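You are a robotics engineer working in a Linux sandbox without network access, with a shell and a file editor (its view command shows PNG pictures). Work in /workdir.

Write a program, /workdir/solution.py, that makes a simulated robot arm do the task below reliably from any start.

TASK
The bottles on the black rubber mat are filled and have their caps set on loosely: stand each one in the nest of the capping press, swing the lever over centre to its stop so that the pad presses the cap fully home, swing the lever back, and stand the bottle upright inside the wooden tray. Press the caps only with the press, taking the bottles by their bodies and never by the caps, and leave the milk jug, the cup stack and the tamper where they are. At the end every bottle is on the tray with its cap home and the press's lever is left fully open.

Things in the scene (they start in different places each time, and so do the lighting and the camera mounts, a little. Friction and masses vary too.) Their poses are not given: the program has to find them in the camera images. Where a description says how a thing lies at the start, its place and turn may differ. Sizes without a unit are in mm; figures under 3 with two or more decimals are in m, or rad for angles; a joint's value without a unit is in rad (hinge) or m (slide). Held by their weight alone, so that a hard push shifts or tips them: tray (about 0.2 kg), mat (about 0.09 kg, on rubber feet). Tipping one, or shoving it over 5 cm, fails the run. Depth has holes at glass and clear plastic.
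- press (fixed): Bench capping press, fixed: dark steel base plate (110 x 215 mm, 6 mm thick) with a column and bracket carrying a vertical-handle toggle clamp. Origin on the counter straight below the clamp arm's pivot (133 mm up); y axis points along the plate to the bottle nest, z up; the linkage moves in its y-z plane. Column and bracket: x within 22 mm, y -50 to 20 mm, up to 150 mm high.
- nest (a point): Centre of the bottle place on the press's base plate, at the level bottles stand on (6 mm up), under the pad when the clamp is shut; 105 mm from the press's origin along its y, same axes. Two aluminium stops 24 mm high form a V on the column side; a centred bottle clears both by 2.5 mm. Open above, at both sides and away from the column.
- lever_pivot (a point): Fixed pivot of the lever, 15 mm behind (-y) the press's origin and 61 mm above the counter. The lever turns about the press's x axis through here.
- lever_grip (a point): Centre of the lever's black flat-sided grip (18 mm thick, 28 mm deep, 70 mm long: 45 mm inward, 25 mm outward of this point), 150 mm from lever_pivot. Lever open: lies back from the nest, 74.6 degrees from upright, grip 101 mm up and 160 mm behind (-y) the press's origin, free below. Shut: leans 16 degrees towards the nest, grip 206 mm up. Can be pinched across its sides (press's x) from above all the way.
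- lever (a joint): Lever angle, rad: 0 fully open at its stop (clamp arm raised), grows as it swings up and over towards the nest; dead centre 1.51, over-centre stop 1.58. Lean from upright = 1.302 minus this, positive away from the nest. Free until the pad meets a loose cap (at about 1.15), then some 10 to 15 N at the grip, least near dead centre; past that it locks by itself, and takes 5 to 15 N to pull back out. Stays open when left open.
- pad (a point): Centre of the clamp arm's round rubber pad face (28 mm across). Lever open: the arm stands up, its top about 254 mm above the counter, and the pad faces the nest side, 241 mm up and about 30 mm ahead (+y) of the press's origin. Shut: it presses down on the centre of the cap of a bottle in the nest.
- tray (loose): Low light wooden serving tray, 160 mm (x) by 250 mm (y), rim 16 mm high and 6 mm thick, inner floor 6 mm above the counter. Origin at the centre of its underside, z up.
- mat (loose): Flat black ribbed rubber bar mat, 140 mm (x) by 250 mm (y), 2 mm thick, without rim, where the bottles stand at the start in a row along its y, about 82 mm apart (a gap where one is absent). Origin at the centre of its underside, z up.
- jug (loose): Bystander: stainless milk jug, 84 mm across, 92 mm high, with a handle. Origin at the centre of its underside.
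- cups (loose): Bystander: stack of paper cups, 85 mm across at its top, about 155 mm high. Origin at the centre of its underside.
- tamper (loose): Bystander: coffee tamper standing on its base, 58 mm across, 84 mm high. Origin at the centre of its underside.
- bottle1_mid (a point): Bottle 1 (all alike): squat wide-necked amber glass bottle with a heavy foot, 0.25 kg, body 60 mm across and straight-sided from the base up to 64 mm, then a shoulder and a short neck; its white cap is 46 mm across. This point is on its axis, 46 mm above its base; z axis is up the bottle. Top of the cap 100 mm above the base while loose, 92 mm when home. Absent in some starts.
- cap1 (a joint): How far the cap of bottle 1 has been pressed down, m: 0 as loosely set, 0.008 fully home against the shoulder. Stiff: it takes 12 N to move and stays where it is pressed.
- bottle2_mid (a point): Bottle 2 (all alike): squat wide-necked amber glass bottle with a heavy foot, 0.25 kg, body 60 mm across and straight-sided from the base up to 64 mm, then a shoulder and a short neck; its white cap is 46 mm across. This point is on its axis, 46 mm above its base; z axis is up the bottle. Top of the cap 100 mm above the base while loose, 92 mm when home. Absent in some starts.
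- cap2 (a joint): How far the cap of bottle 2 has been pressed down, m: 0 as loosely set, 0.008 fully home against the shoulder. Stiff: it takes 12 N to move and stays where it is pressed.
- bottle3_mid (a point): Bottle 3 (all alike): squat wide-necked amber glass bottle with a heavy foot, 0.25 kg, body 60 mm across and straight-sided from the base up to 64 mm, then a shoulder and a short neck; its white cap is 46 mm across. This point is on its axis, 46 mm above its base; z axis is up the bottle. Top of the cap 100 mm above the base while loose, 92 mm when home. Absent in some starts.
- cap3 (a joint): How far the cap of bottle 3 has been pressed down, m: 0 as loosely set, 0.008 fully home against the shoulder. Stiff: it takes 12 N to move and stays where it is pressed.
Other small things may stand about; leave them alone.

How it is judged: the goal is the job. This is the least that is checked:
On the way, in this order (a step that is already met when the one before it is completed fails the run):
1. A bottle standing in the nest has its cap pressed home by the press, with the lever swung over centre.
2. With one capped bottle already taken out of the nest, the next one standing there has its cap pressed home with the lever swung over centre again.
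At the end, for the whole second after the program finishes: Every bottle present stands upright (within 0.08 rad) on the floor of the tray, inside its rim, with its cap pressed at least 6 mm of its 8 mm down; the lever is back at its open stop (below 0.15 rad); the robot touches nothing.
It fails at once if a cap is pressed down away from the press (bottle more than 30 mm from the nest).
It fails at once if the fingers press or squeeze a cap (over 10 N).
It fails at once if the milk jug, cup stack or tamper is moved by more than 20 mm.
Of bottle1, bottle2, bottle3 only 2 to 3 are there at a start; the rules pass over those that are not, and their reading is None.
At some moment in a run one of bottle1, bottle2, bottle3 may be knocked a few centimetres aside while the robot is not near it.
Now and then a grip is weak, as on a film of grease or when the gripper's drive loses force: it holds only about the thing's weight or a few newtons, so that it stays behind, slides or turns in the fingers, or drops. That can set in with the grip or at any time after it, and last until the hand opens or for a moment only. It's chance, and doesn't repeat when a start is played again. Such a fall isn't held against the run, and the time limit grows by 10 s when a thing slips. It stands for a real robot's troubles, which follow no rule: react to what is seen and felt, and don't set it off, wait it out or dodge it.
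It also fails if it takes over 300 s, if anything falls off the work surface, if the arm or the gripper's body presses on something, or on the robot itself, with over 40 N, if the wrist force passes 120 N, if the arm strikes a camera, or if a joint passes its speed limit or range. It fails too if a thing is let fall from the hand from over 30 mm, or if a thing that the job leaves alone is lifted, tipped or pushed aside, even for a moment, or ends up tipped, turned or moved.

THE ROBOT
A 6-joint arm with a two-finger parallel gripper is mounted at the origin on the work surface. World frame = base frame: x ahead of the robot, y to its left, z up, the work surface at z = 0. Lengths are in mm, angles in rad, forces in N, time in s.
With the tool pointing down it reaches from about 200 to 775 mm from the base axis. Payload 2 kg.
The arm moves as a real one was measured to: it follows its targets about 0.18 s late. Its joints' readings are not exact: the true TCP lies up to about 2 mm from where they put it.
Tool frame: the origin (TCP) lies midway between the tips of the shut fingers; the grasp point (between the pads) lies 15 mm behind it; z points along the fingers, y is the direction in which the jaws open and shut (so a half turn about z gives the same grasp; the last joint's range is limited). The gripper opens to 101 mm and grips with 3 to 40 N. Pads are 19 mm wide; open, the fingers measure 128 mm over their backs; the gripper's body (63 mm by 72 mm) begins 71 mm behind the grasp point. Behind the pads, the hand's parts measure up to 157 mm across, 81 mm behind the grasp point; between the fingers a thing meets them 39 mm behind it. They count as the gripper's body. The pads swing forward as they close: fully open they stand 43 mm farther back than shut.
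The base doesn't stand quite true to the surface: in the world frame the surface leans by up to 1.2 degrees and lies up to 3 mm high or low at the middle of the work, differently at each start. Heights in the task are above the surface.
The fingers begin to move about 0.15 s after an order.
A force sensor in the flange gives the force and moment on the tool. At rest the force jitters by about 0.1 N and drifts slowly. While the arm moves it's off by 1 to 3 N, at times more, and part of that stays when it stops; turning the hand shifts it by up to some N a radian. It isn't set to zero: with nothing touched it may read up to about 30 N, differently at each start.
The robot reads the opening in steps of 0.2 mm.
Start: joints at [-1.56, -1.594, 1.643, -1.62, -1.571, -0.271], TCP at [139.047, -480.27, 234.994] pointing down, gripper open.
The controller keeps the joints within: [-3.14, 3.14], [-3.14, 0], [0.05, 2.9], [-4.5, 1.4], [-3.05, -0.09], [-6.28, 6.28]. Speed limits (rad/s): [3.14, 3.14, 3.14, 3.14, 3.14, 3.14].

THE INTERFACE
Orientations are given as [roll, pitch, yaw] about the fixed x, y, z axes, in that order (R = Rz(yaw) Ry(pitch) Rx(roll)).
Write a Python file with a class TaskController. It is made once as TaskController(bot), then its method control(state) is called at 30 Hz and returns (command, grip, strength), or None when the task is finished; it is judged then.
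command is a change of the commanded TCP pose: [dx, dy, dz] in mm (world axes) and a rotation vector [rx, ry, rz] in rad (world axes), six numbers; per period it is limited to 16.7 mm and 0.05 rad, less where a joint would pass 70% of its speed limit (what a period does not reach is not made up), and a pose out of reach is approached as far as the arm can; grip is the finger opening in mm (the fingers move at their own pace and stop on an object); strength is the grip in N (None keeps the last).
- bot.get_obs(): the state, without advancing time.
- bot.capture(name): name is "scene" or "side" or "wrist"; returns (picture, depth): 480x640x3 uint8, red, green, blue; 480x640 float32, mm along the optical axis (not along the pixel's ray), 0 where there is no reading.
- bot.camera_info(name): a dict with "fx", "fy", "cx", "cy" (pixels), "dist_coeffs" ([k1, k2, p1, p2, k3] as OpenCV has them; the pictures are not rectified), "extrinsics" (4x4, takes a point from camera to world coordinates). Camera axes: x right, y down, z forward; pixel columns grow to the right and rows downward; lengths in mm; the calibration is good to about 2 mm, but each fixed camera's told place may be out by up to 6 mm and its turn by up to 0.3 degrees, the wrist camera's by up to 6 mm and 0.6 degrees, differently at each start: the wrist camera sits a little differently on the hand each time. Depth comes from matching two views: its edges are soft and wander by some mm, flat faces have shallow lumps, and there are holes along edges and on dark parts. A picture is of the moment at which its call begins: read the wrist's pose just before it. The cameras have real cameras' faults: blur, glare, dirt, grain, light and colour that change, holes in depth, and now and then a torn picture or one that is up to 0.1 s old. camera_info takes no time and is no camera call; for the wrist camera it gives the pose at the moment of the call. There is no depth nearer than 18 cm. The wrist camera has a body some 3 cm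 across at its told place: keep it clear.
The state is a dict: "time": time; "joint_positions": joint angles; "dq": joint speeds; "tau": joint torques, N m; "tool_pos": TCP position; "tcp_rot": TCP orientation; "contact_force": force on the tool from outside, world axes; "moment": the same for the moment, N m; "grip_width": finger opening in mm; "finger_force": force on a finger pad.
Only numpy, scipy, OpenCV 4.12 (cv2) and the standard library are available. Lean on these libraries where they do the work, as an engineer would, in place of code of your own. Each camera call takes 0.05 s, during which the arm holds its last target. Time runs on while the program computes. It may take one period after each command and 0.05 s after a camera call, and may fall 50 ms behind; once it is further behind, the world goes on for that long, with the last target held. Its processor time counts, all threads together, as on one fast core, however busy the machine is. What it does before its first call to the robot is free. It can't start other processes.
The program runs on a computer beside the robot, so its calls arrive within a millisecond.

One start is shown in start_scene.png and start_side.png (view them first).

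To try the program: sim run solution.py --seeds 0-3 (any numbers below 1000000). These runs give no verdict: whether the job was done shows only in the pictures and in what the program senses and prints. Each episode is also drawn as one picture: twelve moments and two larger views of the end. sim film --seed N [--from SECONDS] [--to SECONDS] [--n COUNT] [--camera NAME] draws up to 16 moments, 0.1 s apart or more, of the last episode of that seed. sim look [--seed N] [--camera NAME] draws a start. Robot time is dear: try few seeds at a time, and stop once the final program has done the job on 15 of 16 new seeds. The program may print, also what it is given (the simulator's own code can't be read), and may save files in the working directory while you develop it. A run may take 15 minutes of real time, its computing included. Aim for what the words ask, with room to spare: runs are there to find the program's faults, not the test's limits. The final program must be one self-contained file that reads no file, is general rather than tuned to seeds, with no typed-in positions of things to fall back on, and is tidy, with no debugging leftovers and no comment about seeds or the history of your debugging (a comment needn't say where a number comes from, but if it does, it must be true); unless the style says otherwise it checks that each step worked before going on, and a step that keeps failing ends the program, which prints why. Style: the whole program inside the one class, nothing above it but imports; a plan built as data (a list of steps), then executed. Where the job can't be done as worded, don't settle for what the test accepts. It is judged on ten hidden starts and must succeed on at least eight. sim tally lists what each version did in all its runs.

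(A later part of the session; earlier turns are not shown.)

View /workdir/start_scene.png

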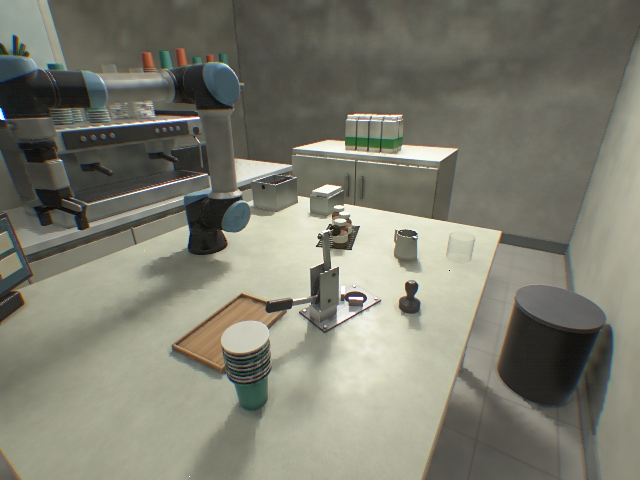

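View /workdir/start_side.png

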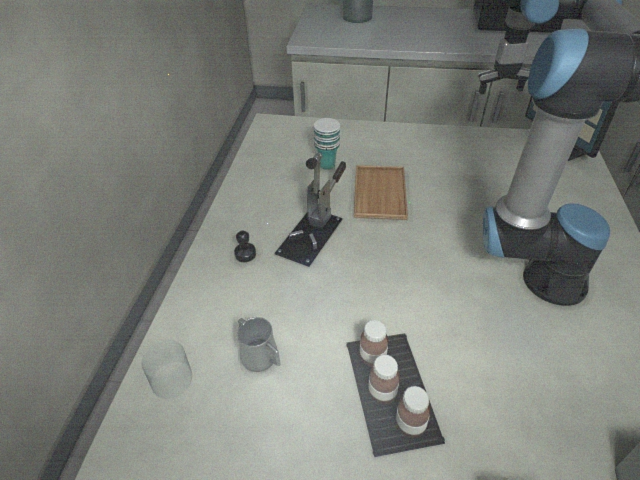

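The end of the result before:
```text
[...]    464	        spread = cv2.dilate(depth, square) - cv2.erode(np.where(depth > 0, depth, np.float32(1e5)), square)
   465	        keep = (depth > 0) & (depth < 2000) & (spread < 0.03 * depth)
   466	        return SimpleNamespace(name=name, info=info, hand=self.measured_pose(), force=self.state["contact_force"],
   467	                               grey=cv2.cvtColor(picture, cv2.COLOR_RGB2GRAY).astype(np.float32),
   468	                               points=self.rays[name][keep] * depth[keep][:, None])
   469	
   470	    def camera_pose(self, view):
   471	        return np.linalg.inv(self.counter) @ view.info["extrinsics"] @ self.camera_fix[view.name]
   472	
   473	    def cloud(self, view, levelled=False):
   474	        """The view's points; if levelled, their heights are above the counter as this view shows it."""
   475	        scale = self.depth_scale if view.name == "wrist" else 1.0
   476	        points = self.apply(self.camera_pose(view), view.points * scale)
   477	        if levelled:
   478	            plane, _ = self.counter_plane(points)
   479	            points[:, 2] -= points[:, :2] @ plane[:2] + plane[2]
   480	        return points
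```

```bash
cd /workdir; python3 - <<'E'
from ed import Ed
e=Ed()
e.rep("            self.loose_top = None               # height of the cap in the nest before it was pressed\n","")
e.rep("        self.current.loose_top = self.current.top[2]\n","")
e.rep("bottle.top[2] > bottle.loose_top - 5:","bottle.top[2] > self.PLATE_TOP + self.CAP_HOME + 3:")
e.fn("locate_bottles",'''
    def locate_bottles(self):
        """Looks closely at every place where a cap has been seen so far."""
        places = [cap.top for view in self.views for cap in self.find_caps(view)]
        self.require(places, "no bottle is in sight")
        bottles, spot = [], np.mean(places, axis=0)
        while places:
            self.views.append((yield from self.look_over(spot)))
            bottles += [cap for cap in self.find_caps(self.views[-1])
                        if all(self.offset(bottle, cap.top) > 40 for bottle in bottles)]
            places = [place for place in places if np.linalg.norm(place - spot) > 40
                      and all(self.offset(bottle, place) > 40 for bottle in bottles)]
            spot = places[0] if places else None
        self.require(2 <= len(bottles) <= 3, f"{len(bottles)} bottles are in sight")
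        self.bottles = bottles
        for view in self.fixed_views:
            self.align_fixed_camera(view)
        self.map_obstacles()
''')
e.rep("""        return SimpleNamespace(top=np.r_[centre + middle, middle @ plane[:2] + plane[2]],
                               axis=axis / np.linalg.norm(axis))""","""        return self.Bottle(np.r_[centre + middle, middle @ plane[:2] + plane[2]], axis / np.linalg.norm(axis))""")
e.rep('''"""Flat discs of a cap's size at a cap's height: the centre of the top and the axis of each."""''','''"""The bottles in a view, found by their caps: flat discs of the right size and height."""''')
e.rep("""        self.require(not self.displaced_bottles([self.current]), "the bottle has left the nest")
""","""        if self.displaced_bottles([self.current]):
            yield from self.release_lever()
            yield from self.find_again(self.current)
            raise self.Failed("the bottle seems to have left the nest")
""")
e.fn("watch_bottles",'''
    def watch_bottles(self, bottles):
        """Finds again any of the bottles that has been knocked aside. Returns whether the hand went to look."""
        displaced = self.displaced_bottles(bottles)
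        for bottle in displaced:
            yield from self.find_again(bottle)
        return bool(displaced)

    def find_again(self, bottle):
        before = bottle.top
        yield from self.search(bottle)
        bottle.watched = self.offset(bottle, before) > 5
        self.say(f"a bottle is found {self.offset(bottle, before):.0f} mm from where it was left")
''')
e.rep("""        yield from self.lower(bottle, 40 if carried else 15)
""","""        if self.holds_bottle():
            yield from self.lower(40 if carried else 15)
        bottle.top = self.pad_centre() + [0, 0, self.cap_height(bottle) - self.GRIP_HEIGHT]
""")
e.rep("def lower(self, bottle, speed):","def lower(self, speed):")
e.rep("""        yield from self.halt()
        bottle.top = self.pad_centre() + [0, 0, self.cap_height(bottle) - self.GRIP_HEIGHT]
""","""        yield from self.halt()
""")
e.rep("""        width = yield from self.set_fingers(self.BOTTLE_CLOSING, 35)
        self.require(abs(width - 2 * self.BOTTLE_RADIUS) < 4, f"the fingers closed to {width:.0f} mm")
        bottle.watched = True
""","""        yield from self.set_fingers(self.BOTTLE_CLOSING, 35)
        self.require(self.holds_bottle(), f"the fingers closed to {self.state['grip_width']:.0f} mm")
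        bottle.watched = True

    def holds_bottle(self):
        return abs(self.state["grip_width"] - 2 * self.BOTTLE_RADIUS) < 5
""")
e.rep("""if self.state["grip_width"] < 2 * self.BOTTLE_RADIUS - 4 or self""","if not self.holds_bottle() or self")
e.rep('''"""Orders an opening and returns the width at which the fingers come to rest."""''','''"""Orders an opening and waits for the fingers to come to rest."""''')
e.rep("""                break
        return self.state["grip_width"]
""","""                return
""")
e.rep("""                yield from self.put_in_tray(bottle)

    # ---""","""                yield from self.put_in_tray(bottle)
        for bottle in self.bottles:
            x, y, z = self.apply(np.linalg.inv(self.tray), bottle.top)
            self.say(f"a bottle stands at ({x:.0f}, {y:.0f}) in the tray, {z - self.TRAY_FLOOR:.1f} mm tall")

    # ---""")
e.rep("self.CAP_HOME) < 4\n","self.CAP_HOME) < 4.5\n")
e.rep("levels the frame and finds the press roughly","maps what stands on it and finds the press roughly")
e.rep("self.shift([0, 0, 16])","self.shift([0, 0, 16])  # pads to TCP")
e.rep("self.flat_pose(*centre, heading) @ self.shift([0, -10, 0])","self.flat_pose(*centre, heading) @ self.shift([0, -10, 0])    # the arm stands ahead of the origin")
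e.rep("""        prior = np.array([3.5, 3.5, 3.5,""","""        # Expected sizes of: camera shift and turn, depth scale, counter lean and height, press move, edge blur.
        prior = np.array([3.5, 3.5, 3.5,""")
e.rep("""        weight, first, last = weight.ravel(), node[tuple(-low)], node[tuple(np.round((ends[1] - ends[0]) / step).astype(int) - low)]
""","""        first, last = (node[tuple(np.round((end - ends[0]) / step).astype(int) - low)] for end in ends)
        weight = weight.ravel()
""")
e.rep("""            neighbour = np.roll(padded[1 + dx:len(padded) - 1 + dx, 1 + dy:padded.shape[1] - 1 + dy], dh, axis=2).ravel()
""","""            neighbour = np.roll(padded, (dx, dy, dh), axis=(0, 1, 2))[1:-1, 1:-1].ravel()
""")
e.rep("""        sources.append(np.full(turns, node.size))
""","""        sources.append(np.full(turns, node.size))    # one more node, from which every starting heading is reached
""")
e.rep("""        best = (np.argmax(ndimage.gaussian_filter1d(votes.sum(axis=1) ** 3.0, 1, mode="wrap")) + 0.5) * np.pi / 60 - np.pi
""","""        support = ndimage.gaussian_filter1d(votes.sum(axis=1) ** 3.0, 1, mode="wrap")
        best = (np.argmax(support) + 0.5) * np.pi / 60 - np.pi
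""")
e.rep("""        if self.bottles:
            for cap in""","""        if self.bottles:    # bottles and press are known exactly by now, so their blurred images are wiped
            for cap in""")
e.save()
E
awk 'length>120{print FILENAME": "FNR": "length}' solution.py; wc -l solution.py; time sim run solution.py --seeds 100-103 > o.txt; grep -v ': done' o.txt
```

```text
solution.py: 917: 122
solution.py: 984: 121
1176 solution.py
seed 100: ran (163.52 s, 3.44 s of it while the program computed)
  peaks (forces smoothed over 0.04 s; joint_speed as a share of its limit): {'wrist_N': 32.37, 'joint_speed': 0.52}
  printed:
     52.0 s  stand bottle 1 in the tray: failed, the bottle slipped or met something
     72.9 s  stand bottle 2 in the nest: failed, the bottle slipped or met something
    145.4 s  a bottle is found 1 mm from where it was left
    162.2 s  a bottle stands at (29, -73) in the tray, 91.8 mm tall
    162.2 s  a bottle stands at (-28, -1) in the tray, 91.7 mm tall
    162.2 s  a bottle stands at (30, 71) in the tray, 92.0 mm tall
    162.2 s  all 3 bottles are capped and stand in the tray
seed 101: ran (151.22 s, 2.92 s of it while the program computed)
  peaks (forces smoothed over 0.04 s; joint_speed as a share of its limit): {'wrist_N': 30.97, 'joint_speed': 0.51}
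  printed:
     47.1 s  a bottle is found 35 mm from where it was left
    149.9 s  a bottle stands at (28, -67) in the tray, 91.0 mm tall
    149.9 s  a bottle stands at (25, 3) in the tray, 91.0 mm tall
    149.9 s  a bottle stands at (-33, 72) in the tray, 90.9 mm tall
    149.9 s  all 3 bottles are capped and stand in the tray
seed 102: ran (101.93 s, 1.92 s of it while the program computed)
  peaks (forces smoothed over 0.04 s; joint_speed as a share of its limit): {'wrist_N': 31.29, 'joint_speed': 0.52}
  printed:
    100.6 s  a bottle stands at (-25, -73) in the tray, 91.0 mm tall
    100.6 s  a bottle stands at (-25, 72) in the tray, 91.2 mm tall
    100.6 s  all 2 bottles are capped and stand in the tray
seed 103: ran (135.77 s, 5.4 s of it while the program computed)
  peaks (forces smoothed over 0.04 s; joint_speed as a share of its limit): {'wrist_N': 35.59, 'joint_speed': 0.52}
  printed:
     46.7 s  a bottle is found 44 mm from where it was left
    131.3 s  stand bottle 3 in the tray: failed, there is no clear way to carry the bottle
    131.3 s  stand bottle 3 in the tray: failed, there is no clear way to carry the bottle
    131.3 s  stand bottle 3 in the tray: failed, there is no clear way to carry the bottle
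    131.3 s  stand bottle 3 in the tray: failed, there is no clear way to carry the bottle
    131.3 s  stand bottle 3 in the tray: failed, there is no clear way to carry the bottle
    131.3 s  giving up: could not stand bottle 3 in the tray, because there is no clear way to carry the bottle
seed 100 drawn, picture: /workdir/pics/film_19_100.png
seed 101 drawn, picture: /workdir/pics/film_19_101.png
seed 102 drawn, picture: /workdir/pics/film_19_102.png
seed 103 drawn, picture: /workdir/pics/film_19_103.png
4 run

real	11m59.041s
user	0m0.062s
sys	0m0.029s
```

View /workdir/pics/film_19_103.png

```bash
cd /workdir; sed -n '/seed 100: ran/,/seed 101/p;/seed 103: ran/,$p' o.txt; grep -o '    def [a-z_]*' solution.py | sort | uniq -d; sim film --seed 100 --from 45 --to 52 --n 12 --camera wrist; cp $(ls -t pics/part* | head -1) m1.png;  sim film --seed 100 --from 65 --to 73 --n 12 --camera wrist; cp $(ls -t pics/part* | head -1) m2.png
```

View /workdir/m1.png

View /workdir/m2.png

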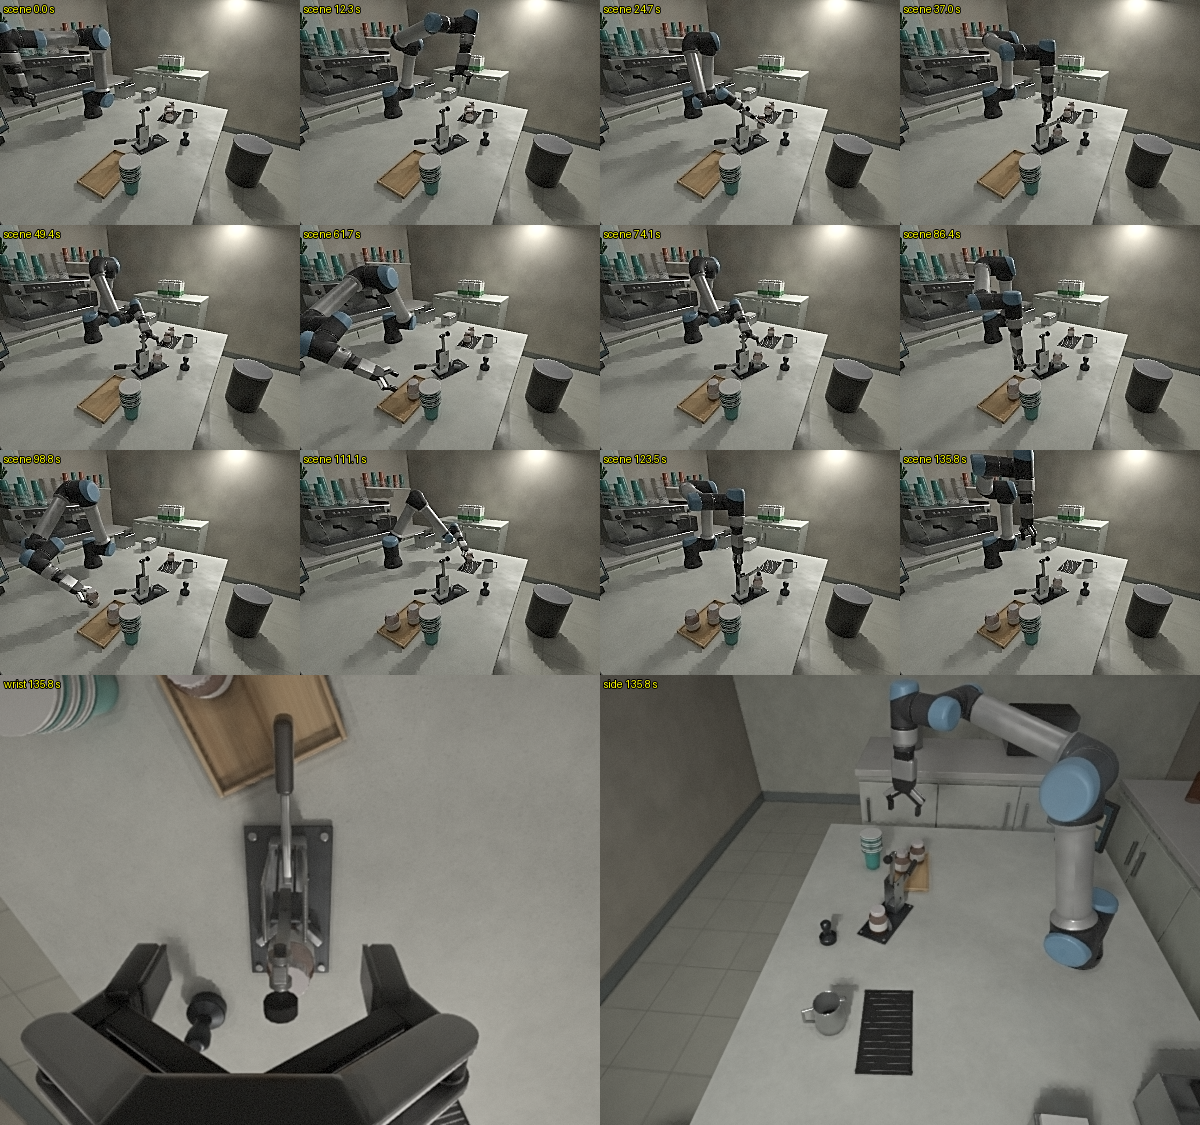

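```text
seed 100: ran (163.52 s, 3.44 s of it while the program computed)
  peaks (forces smoothed over 0.04 s; joint_speed as a share of its limit): {'wrist_N': 32.37, 'joint_speed': 0.52}
  printed:
      6.0 s  survey the counter: done
     12.8 s  locate the press: done
     15.2 s  locate the tray: done
     17.3 s  locate the bottles: done
     29.8 s  stand bottle 1 in the nest: done
     38.1 s  shut the lever on bottle 1: done
     44.0 s  open the lever from bottle 1: done
     52.0 s  stand bottle 1 in the tray: failed, the bottle slipped or met something
     52.0 s  stand bottle 1 in the nest: done
     52.0 s  shut the lever on bottle 1: done
     52.0 s  open the lever from bottle 1: done
     64.2 s  stand bottle 1 in the tray: done
     72.9 s  stand bottle 2 in the nest: failed, the bottle slipped or met something
     84.2 s  stand bottle 2 in the nest: done
     92.5 s  shut the lever on bottle 2: done
     98.3 s  open the lever from bottle 2: done
    111.7 s  stand bottle 2 in the tray: done
    125.1 s  stand bottle 3 in the nest: done
    133.4 s  shut the lever on bottle 3: done
    139.2 s  open the lever from bottle 3: done
    145.4 s  a bottle is found 1 mm from where it was left
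    159.9 s  stand bottle 3 in the tray: done
    162.2 s  a bottle stands at (29, -73) in the tray, 91.8 mm tall
    162.2 s  a bottle stands at (-28, -1) in the tray, 91.7 mm tall
    162.2 s  a bottle stands at (30, 71) in the tray, 92.0 mm tall
    162.2 s  inspect the tray: done
    162.2 s  all 3 bottles are capped and stand in the tray
seed 101: ran (151.22 s, 2.92 s of it while the program computed)
seed 103: ran (135.77 s, 5.4 s of it while the program computed)
  peaks (forces smoothed over 0.04 s; joint_speed as a share of its limit): {'wrist_N': 35.59, 'joint_speed': 0.52}
  printed:
      6.0 s  survey the counter: done
     12.8 s  locate the press: done
     15.3 s  locate the tray: done
     17.8 s  locate the bottles: done
     29.9 s  stand bottle 1 in the nest: done
     38.1 s  shut the lever on bottle 1: done
     43.9 s  open the lever from bottle 1: done
     46.7 s  a bottle is found 44 mm from where it was left
     61.1 s  stand bottle 1 in the tray: done
     74.2 s  stand bottle 2 in the nest: done
     82.3 s  shut the lever on bottle 2: done
     88.2 s  open the lever from bottle 2: done
    103.2 s  stand bottle 2 in the tray: done
    117.3 s  stand bottle 3 in the nest: done
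    125.5 s  shut the lever on bottle 3: done
    131.3 s  open the lever from bottle 3: done
    131.3 s  stand bottle 3 in the tray: failed, there is no clear way to carry the bottle
    131.3 s  stand bottle 3 in the nest: done
    131.3 s  shut the lever on bottle 3: done
    131.3 s  open the lever from bottle 3: done
    131.3 s  stand bottle 3 in the tray: failed, there is no clear way to carry the bottle
    131.3 s  stand bottle 3 in the nest: done
    131.3 s  shut the lever on bottle 3: done
    131.3 s  open the lever from bottle 3: done
    131.3 s  stand bottle 3 in the tray: failed, there is no clear way to carry the bottle
    131.3 s  stand bottle 3 in the nest: done
    131.3 s  shut the lever on bottle 3: done
    131.3 s  open the lever from bottle 3: done
    131.3 s  stand bottle 3 in the tray: failed, there is no clear way to carry the bottle
    131.3 s  stand bottle 3 in the nest: done
    131.3 s  shut the lever on bottle 3: done
    131.3 s  open the lever from bottle 3: done
    131.3 s  stand bottle 3 in the tray: failed, there is no clear way to carry the bottle
    131.3 s  giving up: could not stand bottle 3 in the tray, because there is no clear way to carry the bottle
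seed 100 drawn, picture: /workdir/pics/film_19_100.png
seed 101 drawn, picture: /workdir/pics/film_19_101.png
seed 102 drawn, picture: /workdir/pics/film_19_102.png
seed 103 drawn, picture: /workdir/pics/film_19_103.png
4 run
    def __init__
picture: /workdir/pics/part_3_100.png
picture: /workdir/pics/part_4_100.png
```

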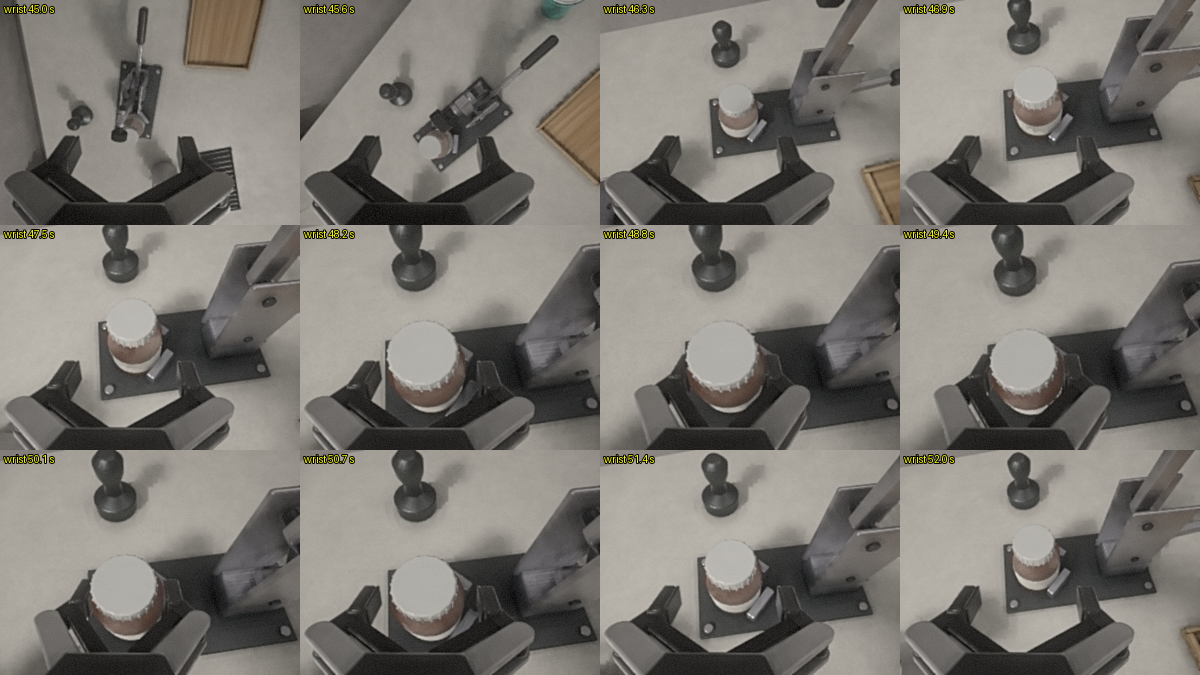

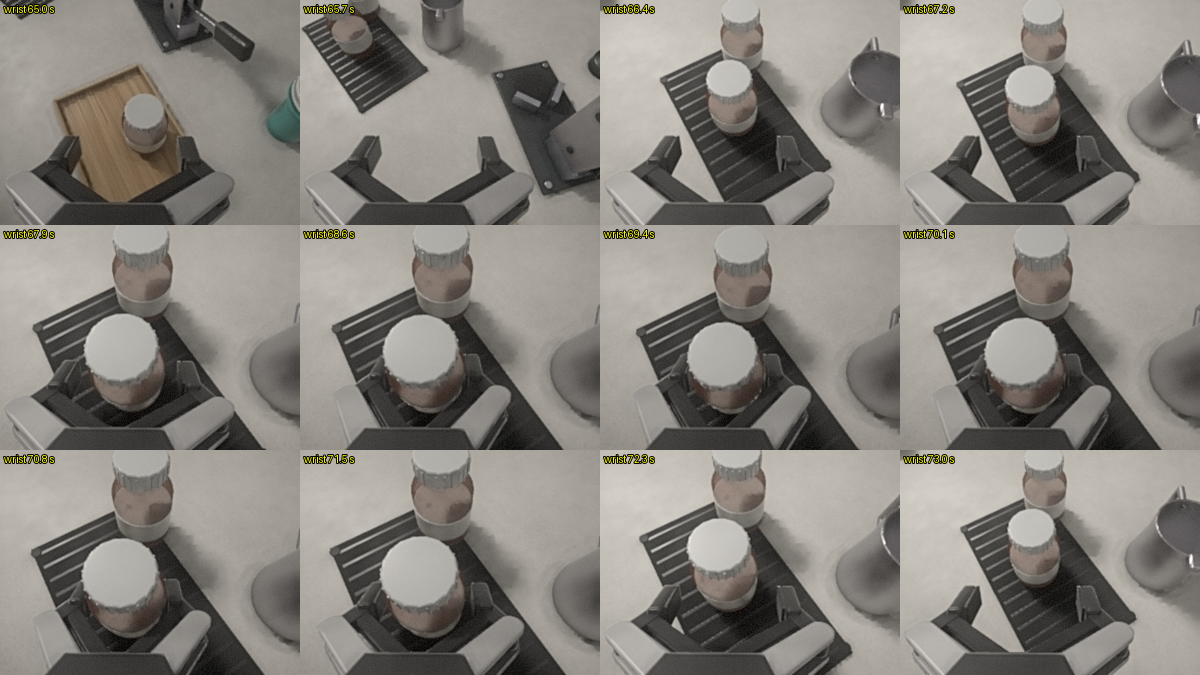

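```bash
cd /workdir; cat > lay.py <<'E'
import os;os.environ['OMP_NUM_THREADS']='1';os.environ['OPENBLAS_NUM_THREADS']='1'
import sys,pickle,time,numpy as np,cv2
from scipy import ndimage
from solution import TaskController as TC
from off import Bot
D=pickle.load(open('d/1.pkl','rb'))
def run(g):
    try:
        while True: next(g)
    except StopIteration as e: return e.value
class C(TC):
    def follow(s,samples,guard,settle):
        s.T+=len(samples)/30+settle;s.joints=samples[-1];s.target=s.forward(s.joints);s.maxq6=max(s.maxq6,abs(samples[:,5]).max())
        return True
        yield
    def force_guard(s,l): return None
    def capture(s,n): return None
def rectpts(c,F,w,l,y0=0):
    u=np.linspace(-1,1,13);P=np.array([(a*w/2,b*l/2+y0,0) for a in u for b in u]);return c.apply(F,P)
def one(seed,draw=False):
    r=np.random.default_rng(seed);c=C(Bot(D));c.T=0;c.maxq6=0
    while True:
        c.press=c.flat_pose(r.uniform(550,700),r.uniform(-90,90),r.uniform(-.5,.5));sg=r.choice([-1,1])
        c.tray=c.flat_pose(r.uniform(330,620),sg*r.uniform(190,420),r.uniform(-.45,.45));mat=c.flat_pose(r.uniform(380,600),-sg*r.uniform(170,440),r.uniform(-.5,.5))
        things=[(r.uniform(640,780),r.uniform(220,420),48,92),(r.uniform(740,900),r.uniform(-60,120),29,84),(r.uniform(640,760),r.uniform(-460,-330),43,155)]
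        tp,mp=rectpts(c,c.tray,160,250),rectpts(c,mat,140,250)
        if min(c.to_plate(tp).min(),c.to_plate(mp).min())<25 or c.to_tray(mp).min()<25 or c.outside(mp,c.press,0,-120,20,140).min()<25: continue
        if np.hypot(*c.apply(c.press,c.NEST)[:2])>730 or max(np.hypot(*c.tray[:2,3]),np.hypot(*mat[:2,3]))>690: continue
        if all(min(c.to_plate(np.array(t[:2])),c.to_tray(np.array(t[:2])),c.outside(np.array(t[:2]),mat,0,0,140,250),c.outside(np.array(t[:2]),c.press,0,-120,20,140))>t[2]+30 for t in things): break
    grid=c.cell_centre(np.moveaxis(np.indices((200,300)),0,-1),5);top=np.zeros((200,300))
    for x,y,ra,h in things: top[np.linalg.norm(grid-[x,y],axis=-1)<ra+3]=h
    top[c.outside(grid,np.eye(4),180,610,130,170)==0]=115
    for *box,h in c.PRESS_BOXES: m=c.outside(grid,c.press,*box)<=0;top[m]=np.maximum(top[m],h)
    c.distances=((ndimage.distance_transform_edt(np.arange(0,320,5)>=top[...,None])-.5)*5).astype(np.float32)
    c.bottles=[c.Bottle(c.apply(mat,[r.uniform(-35,35),y+r.uniform(-4,4),101]),np.array([0,0,1.])) for y in (-82,0,82)]
    start=[b.top for b in c.bottles]
    nest=c.apply(c.press,c.NEST);routes=[];rooms=[];knock=r.integers(0,6);t0=time.process_time()
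    def move(b,spots,lead):
        rt=next((x for x in (c.plan_carry(b,s,lead) for s in spots) if x is not None),None);c.require(rt is not None,'carry '+('nest' if lead is not None else 'tray'))
        routes.append(rt);run(c.travel(c.grip_pose(c.grip_point(b),rt[0,3],90),turn_ahead=rt[:,3]-rt[0,3]))
        P=c.grip_pose(rt[:,:3]+[0,0,45],rt[:,3]);rooms.append(min(c.clearance(c.inverse(P),c.others(b)).min(),99))
        br=np.array([c.gap(p[None,:3]+[0,0,5],c.others(b))[0]-30 for p in rt]);far=(np.linalg.norm(rt[:,:2]-nest[:2],axis=1)>35)&(np.linalg.norm(rt[:,:2]-rt[0,:2],axis=1)>15);rooms.append(br[far].min())
        run(c.glide(P,170,turn=.9));run(c.glide([c.grip_pose([*rt[-1,:2],51],rt[-1,3],90)],200));b.top=np.r_[rt[-1,:2],6+c.cap_height(b)]
    res='ok'
    try:
        for bb in (-.75,-.25,.25,.75): run(c.look_at(500*np.array([np.cos(bb),np.sin(bb),0]),bb,.25,660))
        for turn,tilt in ((1.57,.3),(0,.85),(-1.57,.3)): run(c.look_at(c.apply(c.press,[0,50,30]),c.heading_of(c.press)+turn,tilt,480))
        run(c.look_over(c.tray[:3,3]));run(c.look_over(c.bottles[1].top))
        for k in range(3):
            if k==knock:
                b=c.bottles[r.integers(3)]
                for _ in range(50):
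                    a=r.uniform(0,6.3);p=b.top+r.uniform(25,70)*np.array([np.cos(a),np.sin(a),0])
                    if c.gap(p[None]*[1,1,0]+[0,0,15],c.others(b))[0]>30 and (np.all(abs(c.apply(np.linalg.inv(c.tray),p)[:2])<[44,89]) if b.capped else c.to_tray(p)>30): b.top=p;run(c.look_over(p));break
            b=min((b for b in c.bottles if not b.capped),key=c.pick_cost)
            move(b,[nest],c.lead_from_nest());run(c.travel(c.lever_pose(0)@c.shift([0,0,-70])));c.solve(c.lever_pose(1.7));run(c.glide([c.above_lever()],300));b.capped=True;b.top=b.top-[0,0,8]
            move(b,c.rank_places(b),None)
        run(c.look_over(c.tray[:3,3]))
    except c.Failed as e: res=f'{e} #{len(routes)}'
    im=cv2.resize(cv2.applyColorMap(np.clip(top,0,255).astype(np.uint8),cv2.COLORMAP_TURBO),None,fx=2,fy=2,interpolation=0);px=lambda p:(int((p[1]+750)*.4),int(p[0]*.4))
    cv2.polylines(im,[np.array([px(c.apply(c.tray,[a*80,b*125,0])) for a,b in((1,1),(1,-1),(-1,-1),(-1,1))])],True,(0,200,255))
    for b in c.bottles: cv2.circle(im,px(b.top),12,(255,255,255))
    for rt in routes: cv2.polylines(im,[np.array([px(p) for p in rt])],False,(0,160,0))
    cv2.putText(im,f'{seed} {res}',(5,20),0,.6,(255,255,255))
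    return seed,res,round(float(min(rooms[::2],default=-9)),1),round(float(min(rooms[1::2],default=-9)),1),round(c.T),round(time.process_time()-t0,1),im[:360,60:560]
if __name__=='__main__':
    from multiprocessing import Pool
    R=Pool(4).map(one,range(int(sys.argv[1]),int(sys.argv[2])))
    bad=[x for x in R if x[1]!='ok' or x[2]<2 or x[3]<3]
    for x in bad: print(x[:-1])
    print(sum(x[1]=='ok' for x in R),len(R),'T',np.percentile([x[4] for x in R],[50,100]),'cpu',np.percentile([x[5] for x in R],[50,100]))
    ims=[x[-1] for x in sorted(bad,key=lambda x:x[1]=='ok')][:12];ims+=[np.zeros((360,500,3),np.uint8)]*(12-len(ims))
    cv2.imwrite('m.png',np.vstack([np.hstack(ims[j:j+4]) for j in (0,4,8)]))
E
time python3 lay.py 0 160
```

View /workdir/m.png

```text
(1, 'there is no clear way for the arm #5', 12.3, 19.9, 57, 4.6)
(2, 'there is no clear way for the arm #3', 19.7, 23.6, 36, 1.9)
(3, 'ok', -1.0, 18.5, 81, 4.4)
(5, 'carry tray #5', 16.0, 24.8, 70, 4.6)
(9, 'there is no clear way for the arm #4', 8.8, 17.3, 48, 2.6)
(10, 'ok', -1.0, 11.6, 88, 4.8)
(12, 'carry nest #0', -9.0, -9.0, 16, 0.5)
(14, 'there is no clear way for the arm #4', 12.2, 24.4, 48, 3.7)
(25, 'the last joint would leave its range #3', 9.6, 24.9, 43, 2.9)
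(26, 'there is no clear way for the arm #1', 20.2, 14.8, 28, 0.6)
(27, 'there is no clear way for the arm #6', 10.5, 16.7, 75, 4.8)
(30, 'there is no clear way for the arm #2', 20.9, 24.8, 27, 1.8)
(41, 'carry tray #5', -1.0, 24.2, 69, 3.3)
(47, 'there is no clear way for the arm #2', 21.0, 26.5, 29, 1.7)
(48, 'there is no clear way for the arm #3', 14.2, 22.8, 40, 1.8)
(54, 'there is no clear way for the arm #4', 13.0, 25.5, 49, 3.3)
(55, 'carry tray #5', 14.6, 16.8, 71, 4.0)
(57, 'carry tray #5', 12.1, 18.5, 68, 3.5)
(58, 'there is no clear way for the arm #5', 11.2, 23.6, 74, 3.6)
(59, 'carry nest #0', -9.0, -9.0, 17, 0.8)
(60, 'there is no clear way for the arm #4', 13.8, 24.8, 46, 2.8)
(61, 'there is no clear way for the arm #4', 10.5, 25.2, 52, 2.5)
(63, 'carry nest #0', -9.0, -9.0, 15, 0.7)
(67, 'carry tray #5', 10.0, 25.1, 66, 3.3)
(69, 'carry nest #0', -9.0, -9.0, 15, 0.3)
(72, 'there is no clear way for the arm #2', 20.3, 25.1, 29, 1.4)
(74, 'there is no clear way for the arm #4', 17.3, 20.4, 50, 2.6)
(77, 'carry tray #5', 14.0, 24.9, 65, 4.3)
(87, 'there is no clear way for the arm #6', 13.6, 25.6, 69, 4.1)
(100, 'ok', -1.0, 23.4, 79, 4.0)
(101, 'there is no clear way for the arm #4', 15.1, 25.7, 46, 2.5)
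(102, 'ok', -1.0, 13.1, 81, 3.7)
(109, 'there is no clear way for the arm #5', 11.3, 22.4, 63, 3.5)
(111, 'there is no clear way for the arm #6', 14.7, 18.5, 74, 4.0)
(115, 'carry nest #0', -9.0, -9.0, 15, 0.3)
(118, 'carry tray #5', 10.5, 25.8, 66, 3.0)
(124, 'there is no clear way for the arm #2', 9.2, 25.2, 30, 1.4)
(127, 'ok', -1.0, 22.0, 84, 3.7)
(128, 'ok', -1.0, 23.3, 82, 3.8)
(129, 'there is no clear way for the arm #6', 12.4, 24.5, 66, 3.3)
(139, 'carry nest #2', 2.5, 6.8, 37, 1.9)
(143, 'there is no clear way for the arm #6', 15.1, 17.4, 66, 3.2)
(146, 'carry nest #2', 1.2, 10.3, 36, 1.5)
(149, 'ok', -1.0, 25.6, 81, 4.0)
(151, 'there is no clear way for the arm #4', 14.7, 23.8, 48, 2.4)
(152, 'there is no clear way for the arm #1', 20.9, 22.8, 23, 0.6)
(153, 'there is no clear way for the arm #6', 15.3, 18.5, 71, 3.8)
(157, 'ok', -1.0, 17.9, 82, 4.0)
(159, 'there is no clear way for the arm #4', 17.7, 17.0, 49, 2.3)
119 160 T [79. 91.] cpu [4. 7.]

real	3m10.244s
user	11m40.241s
sys	0m37.125s
```

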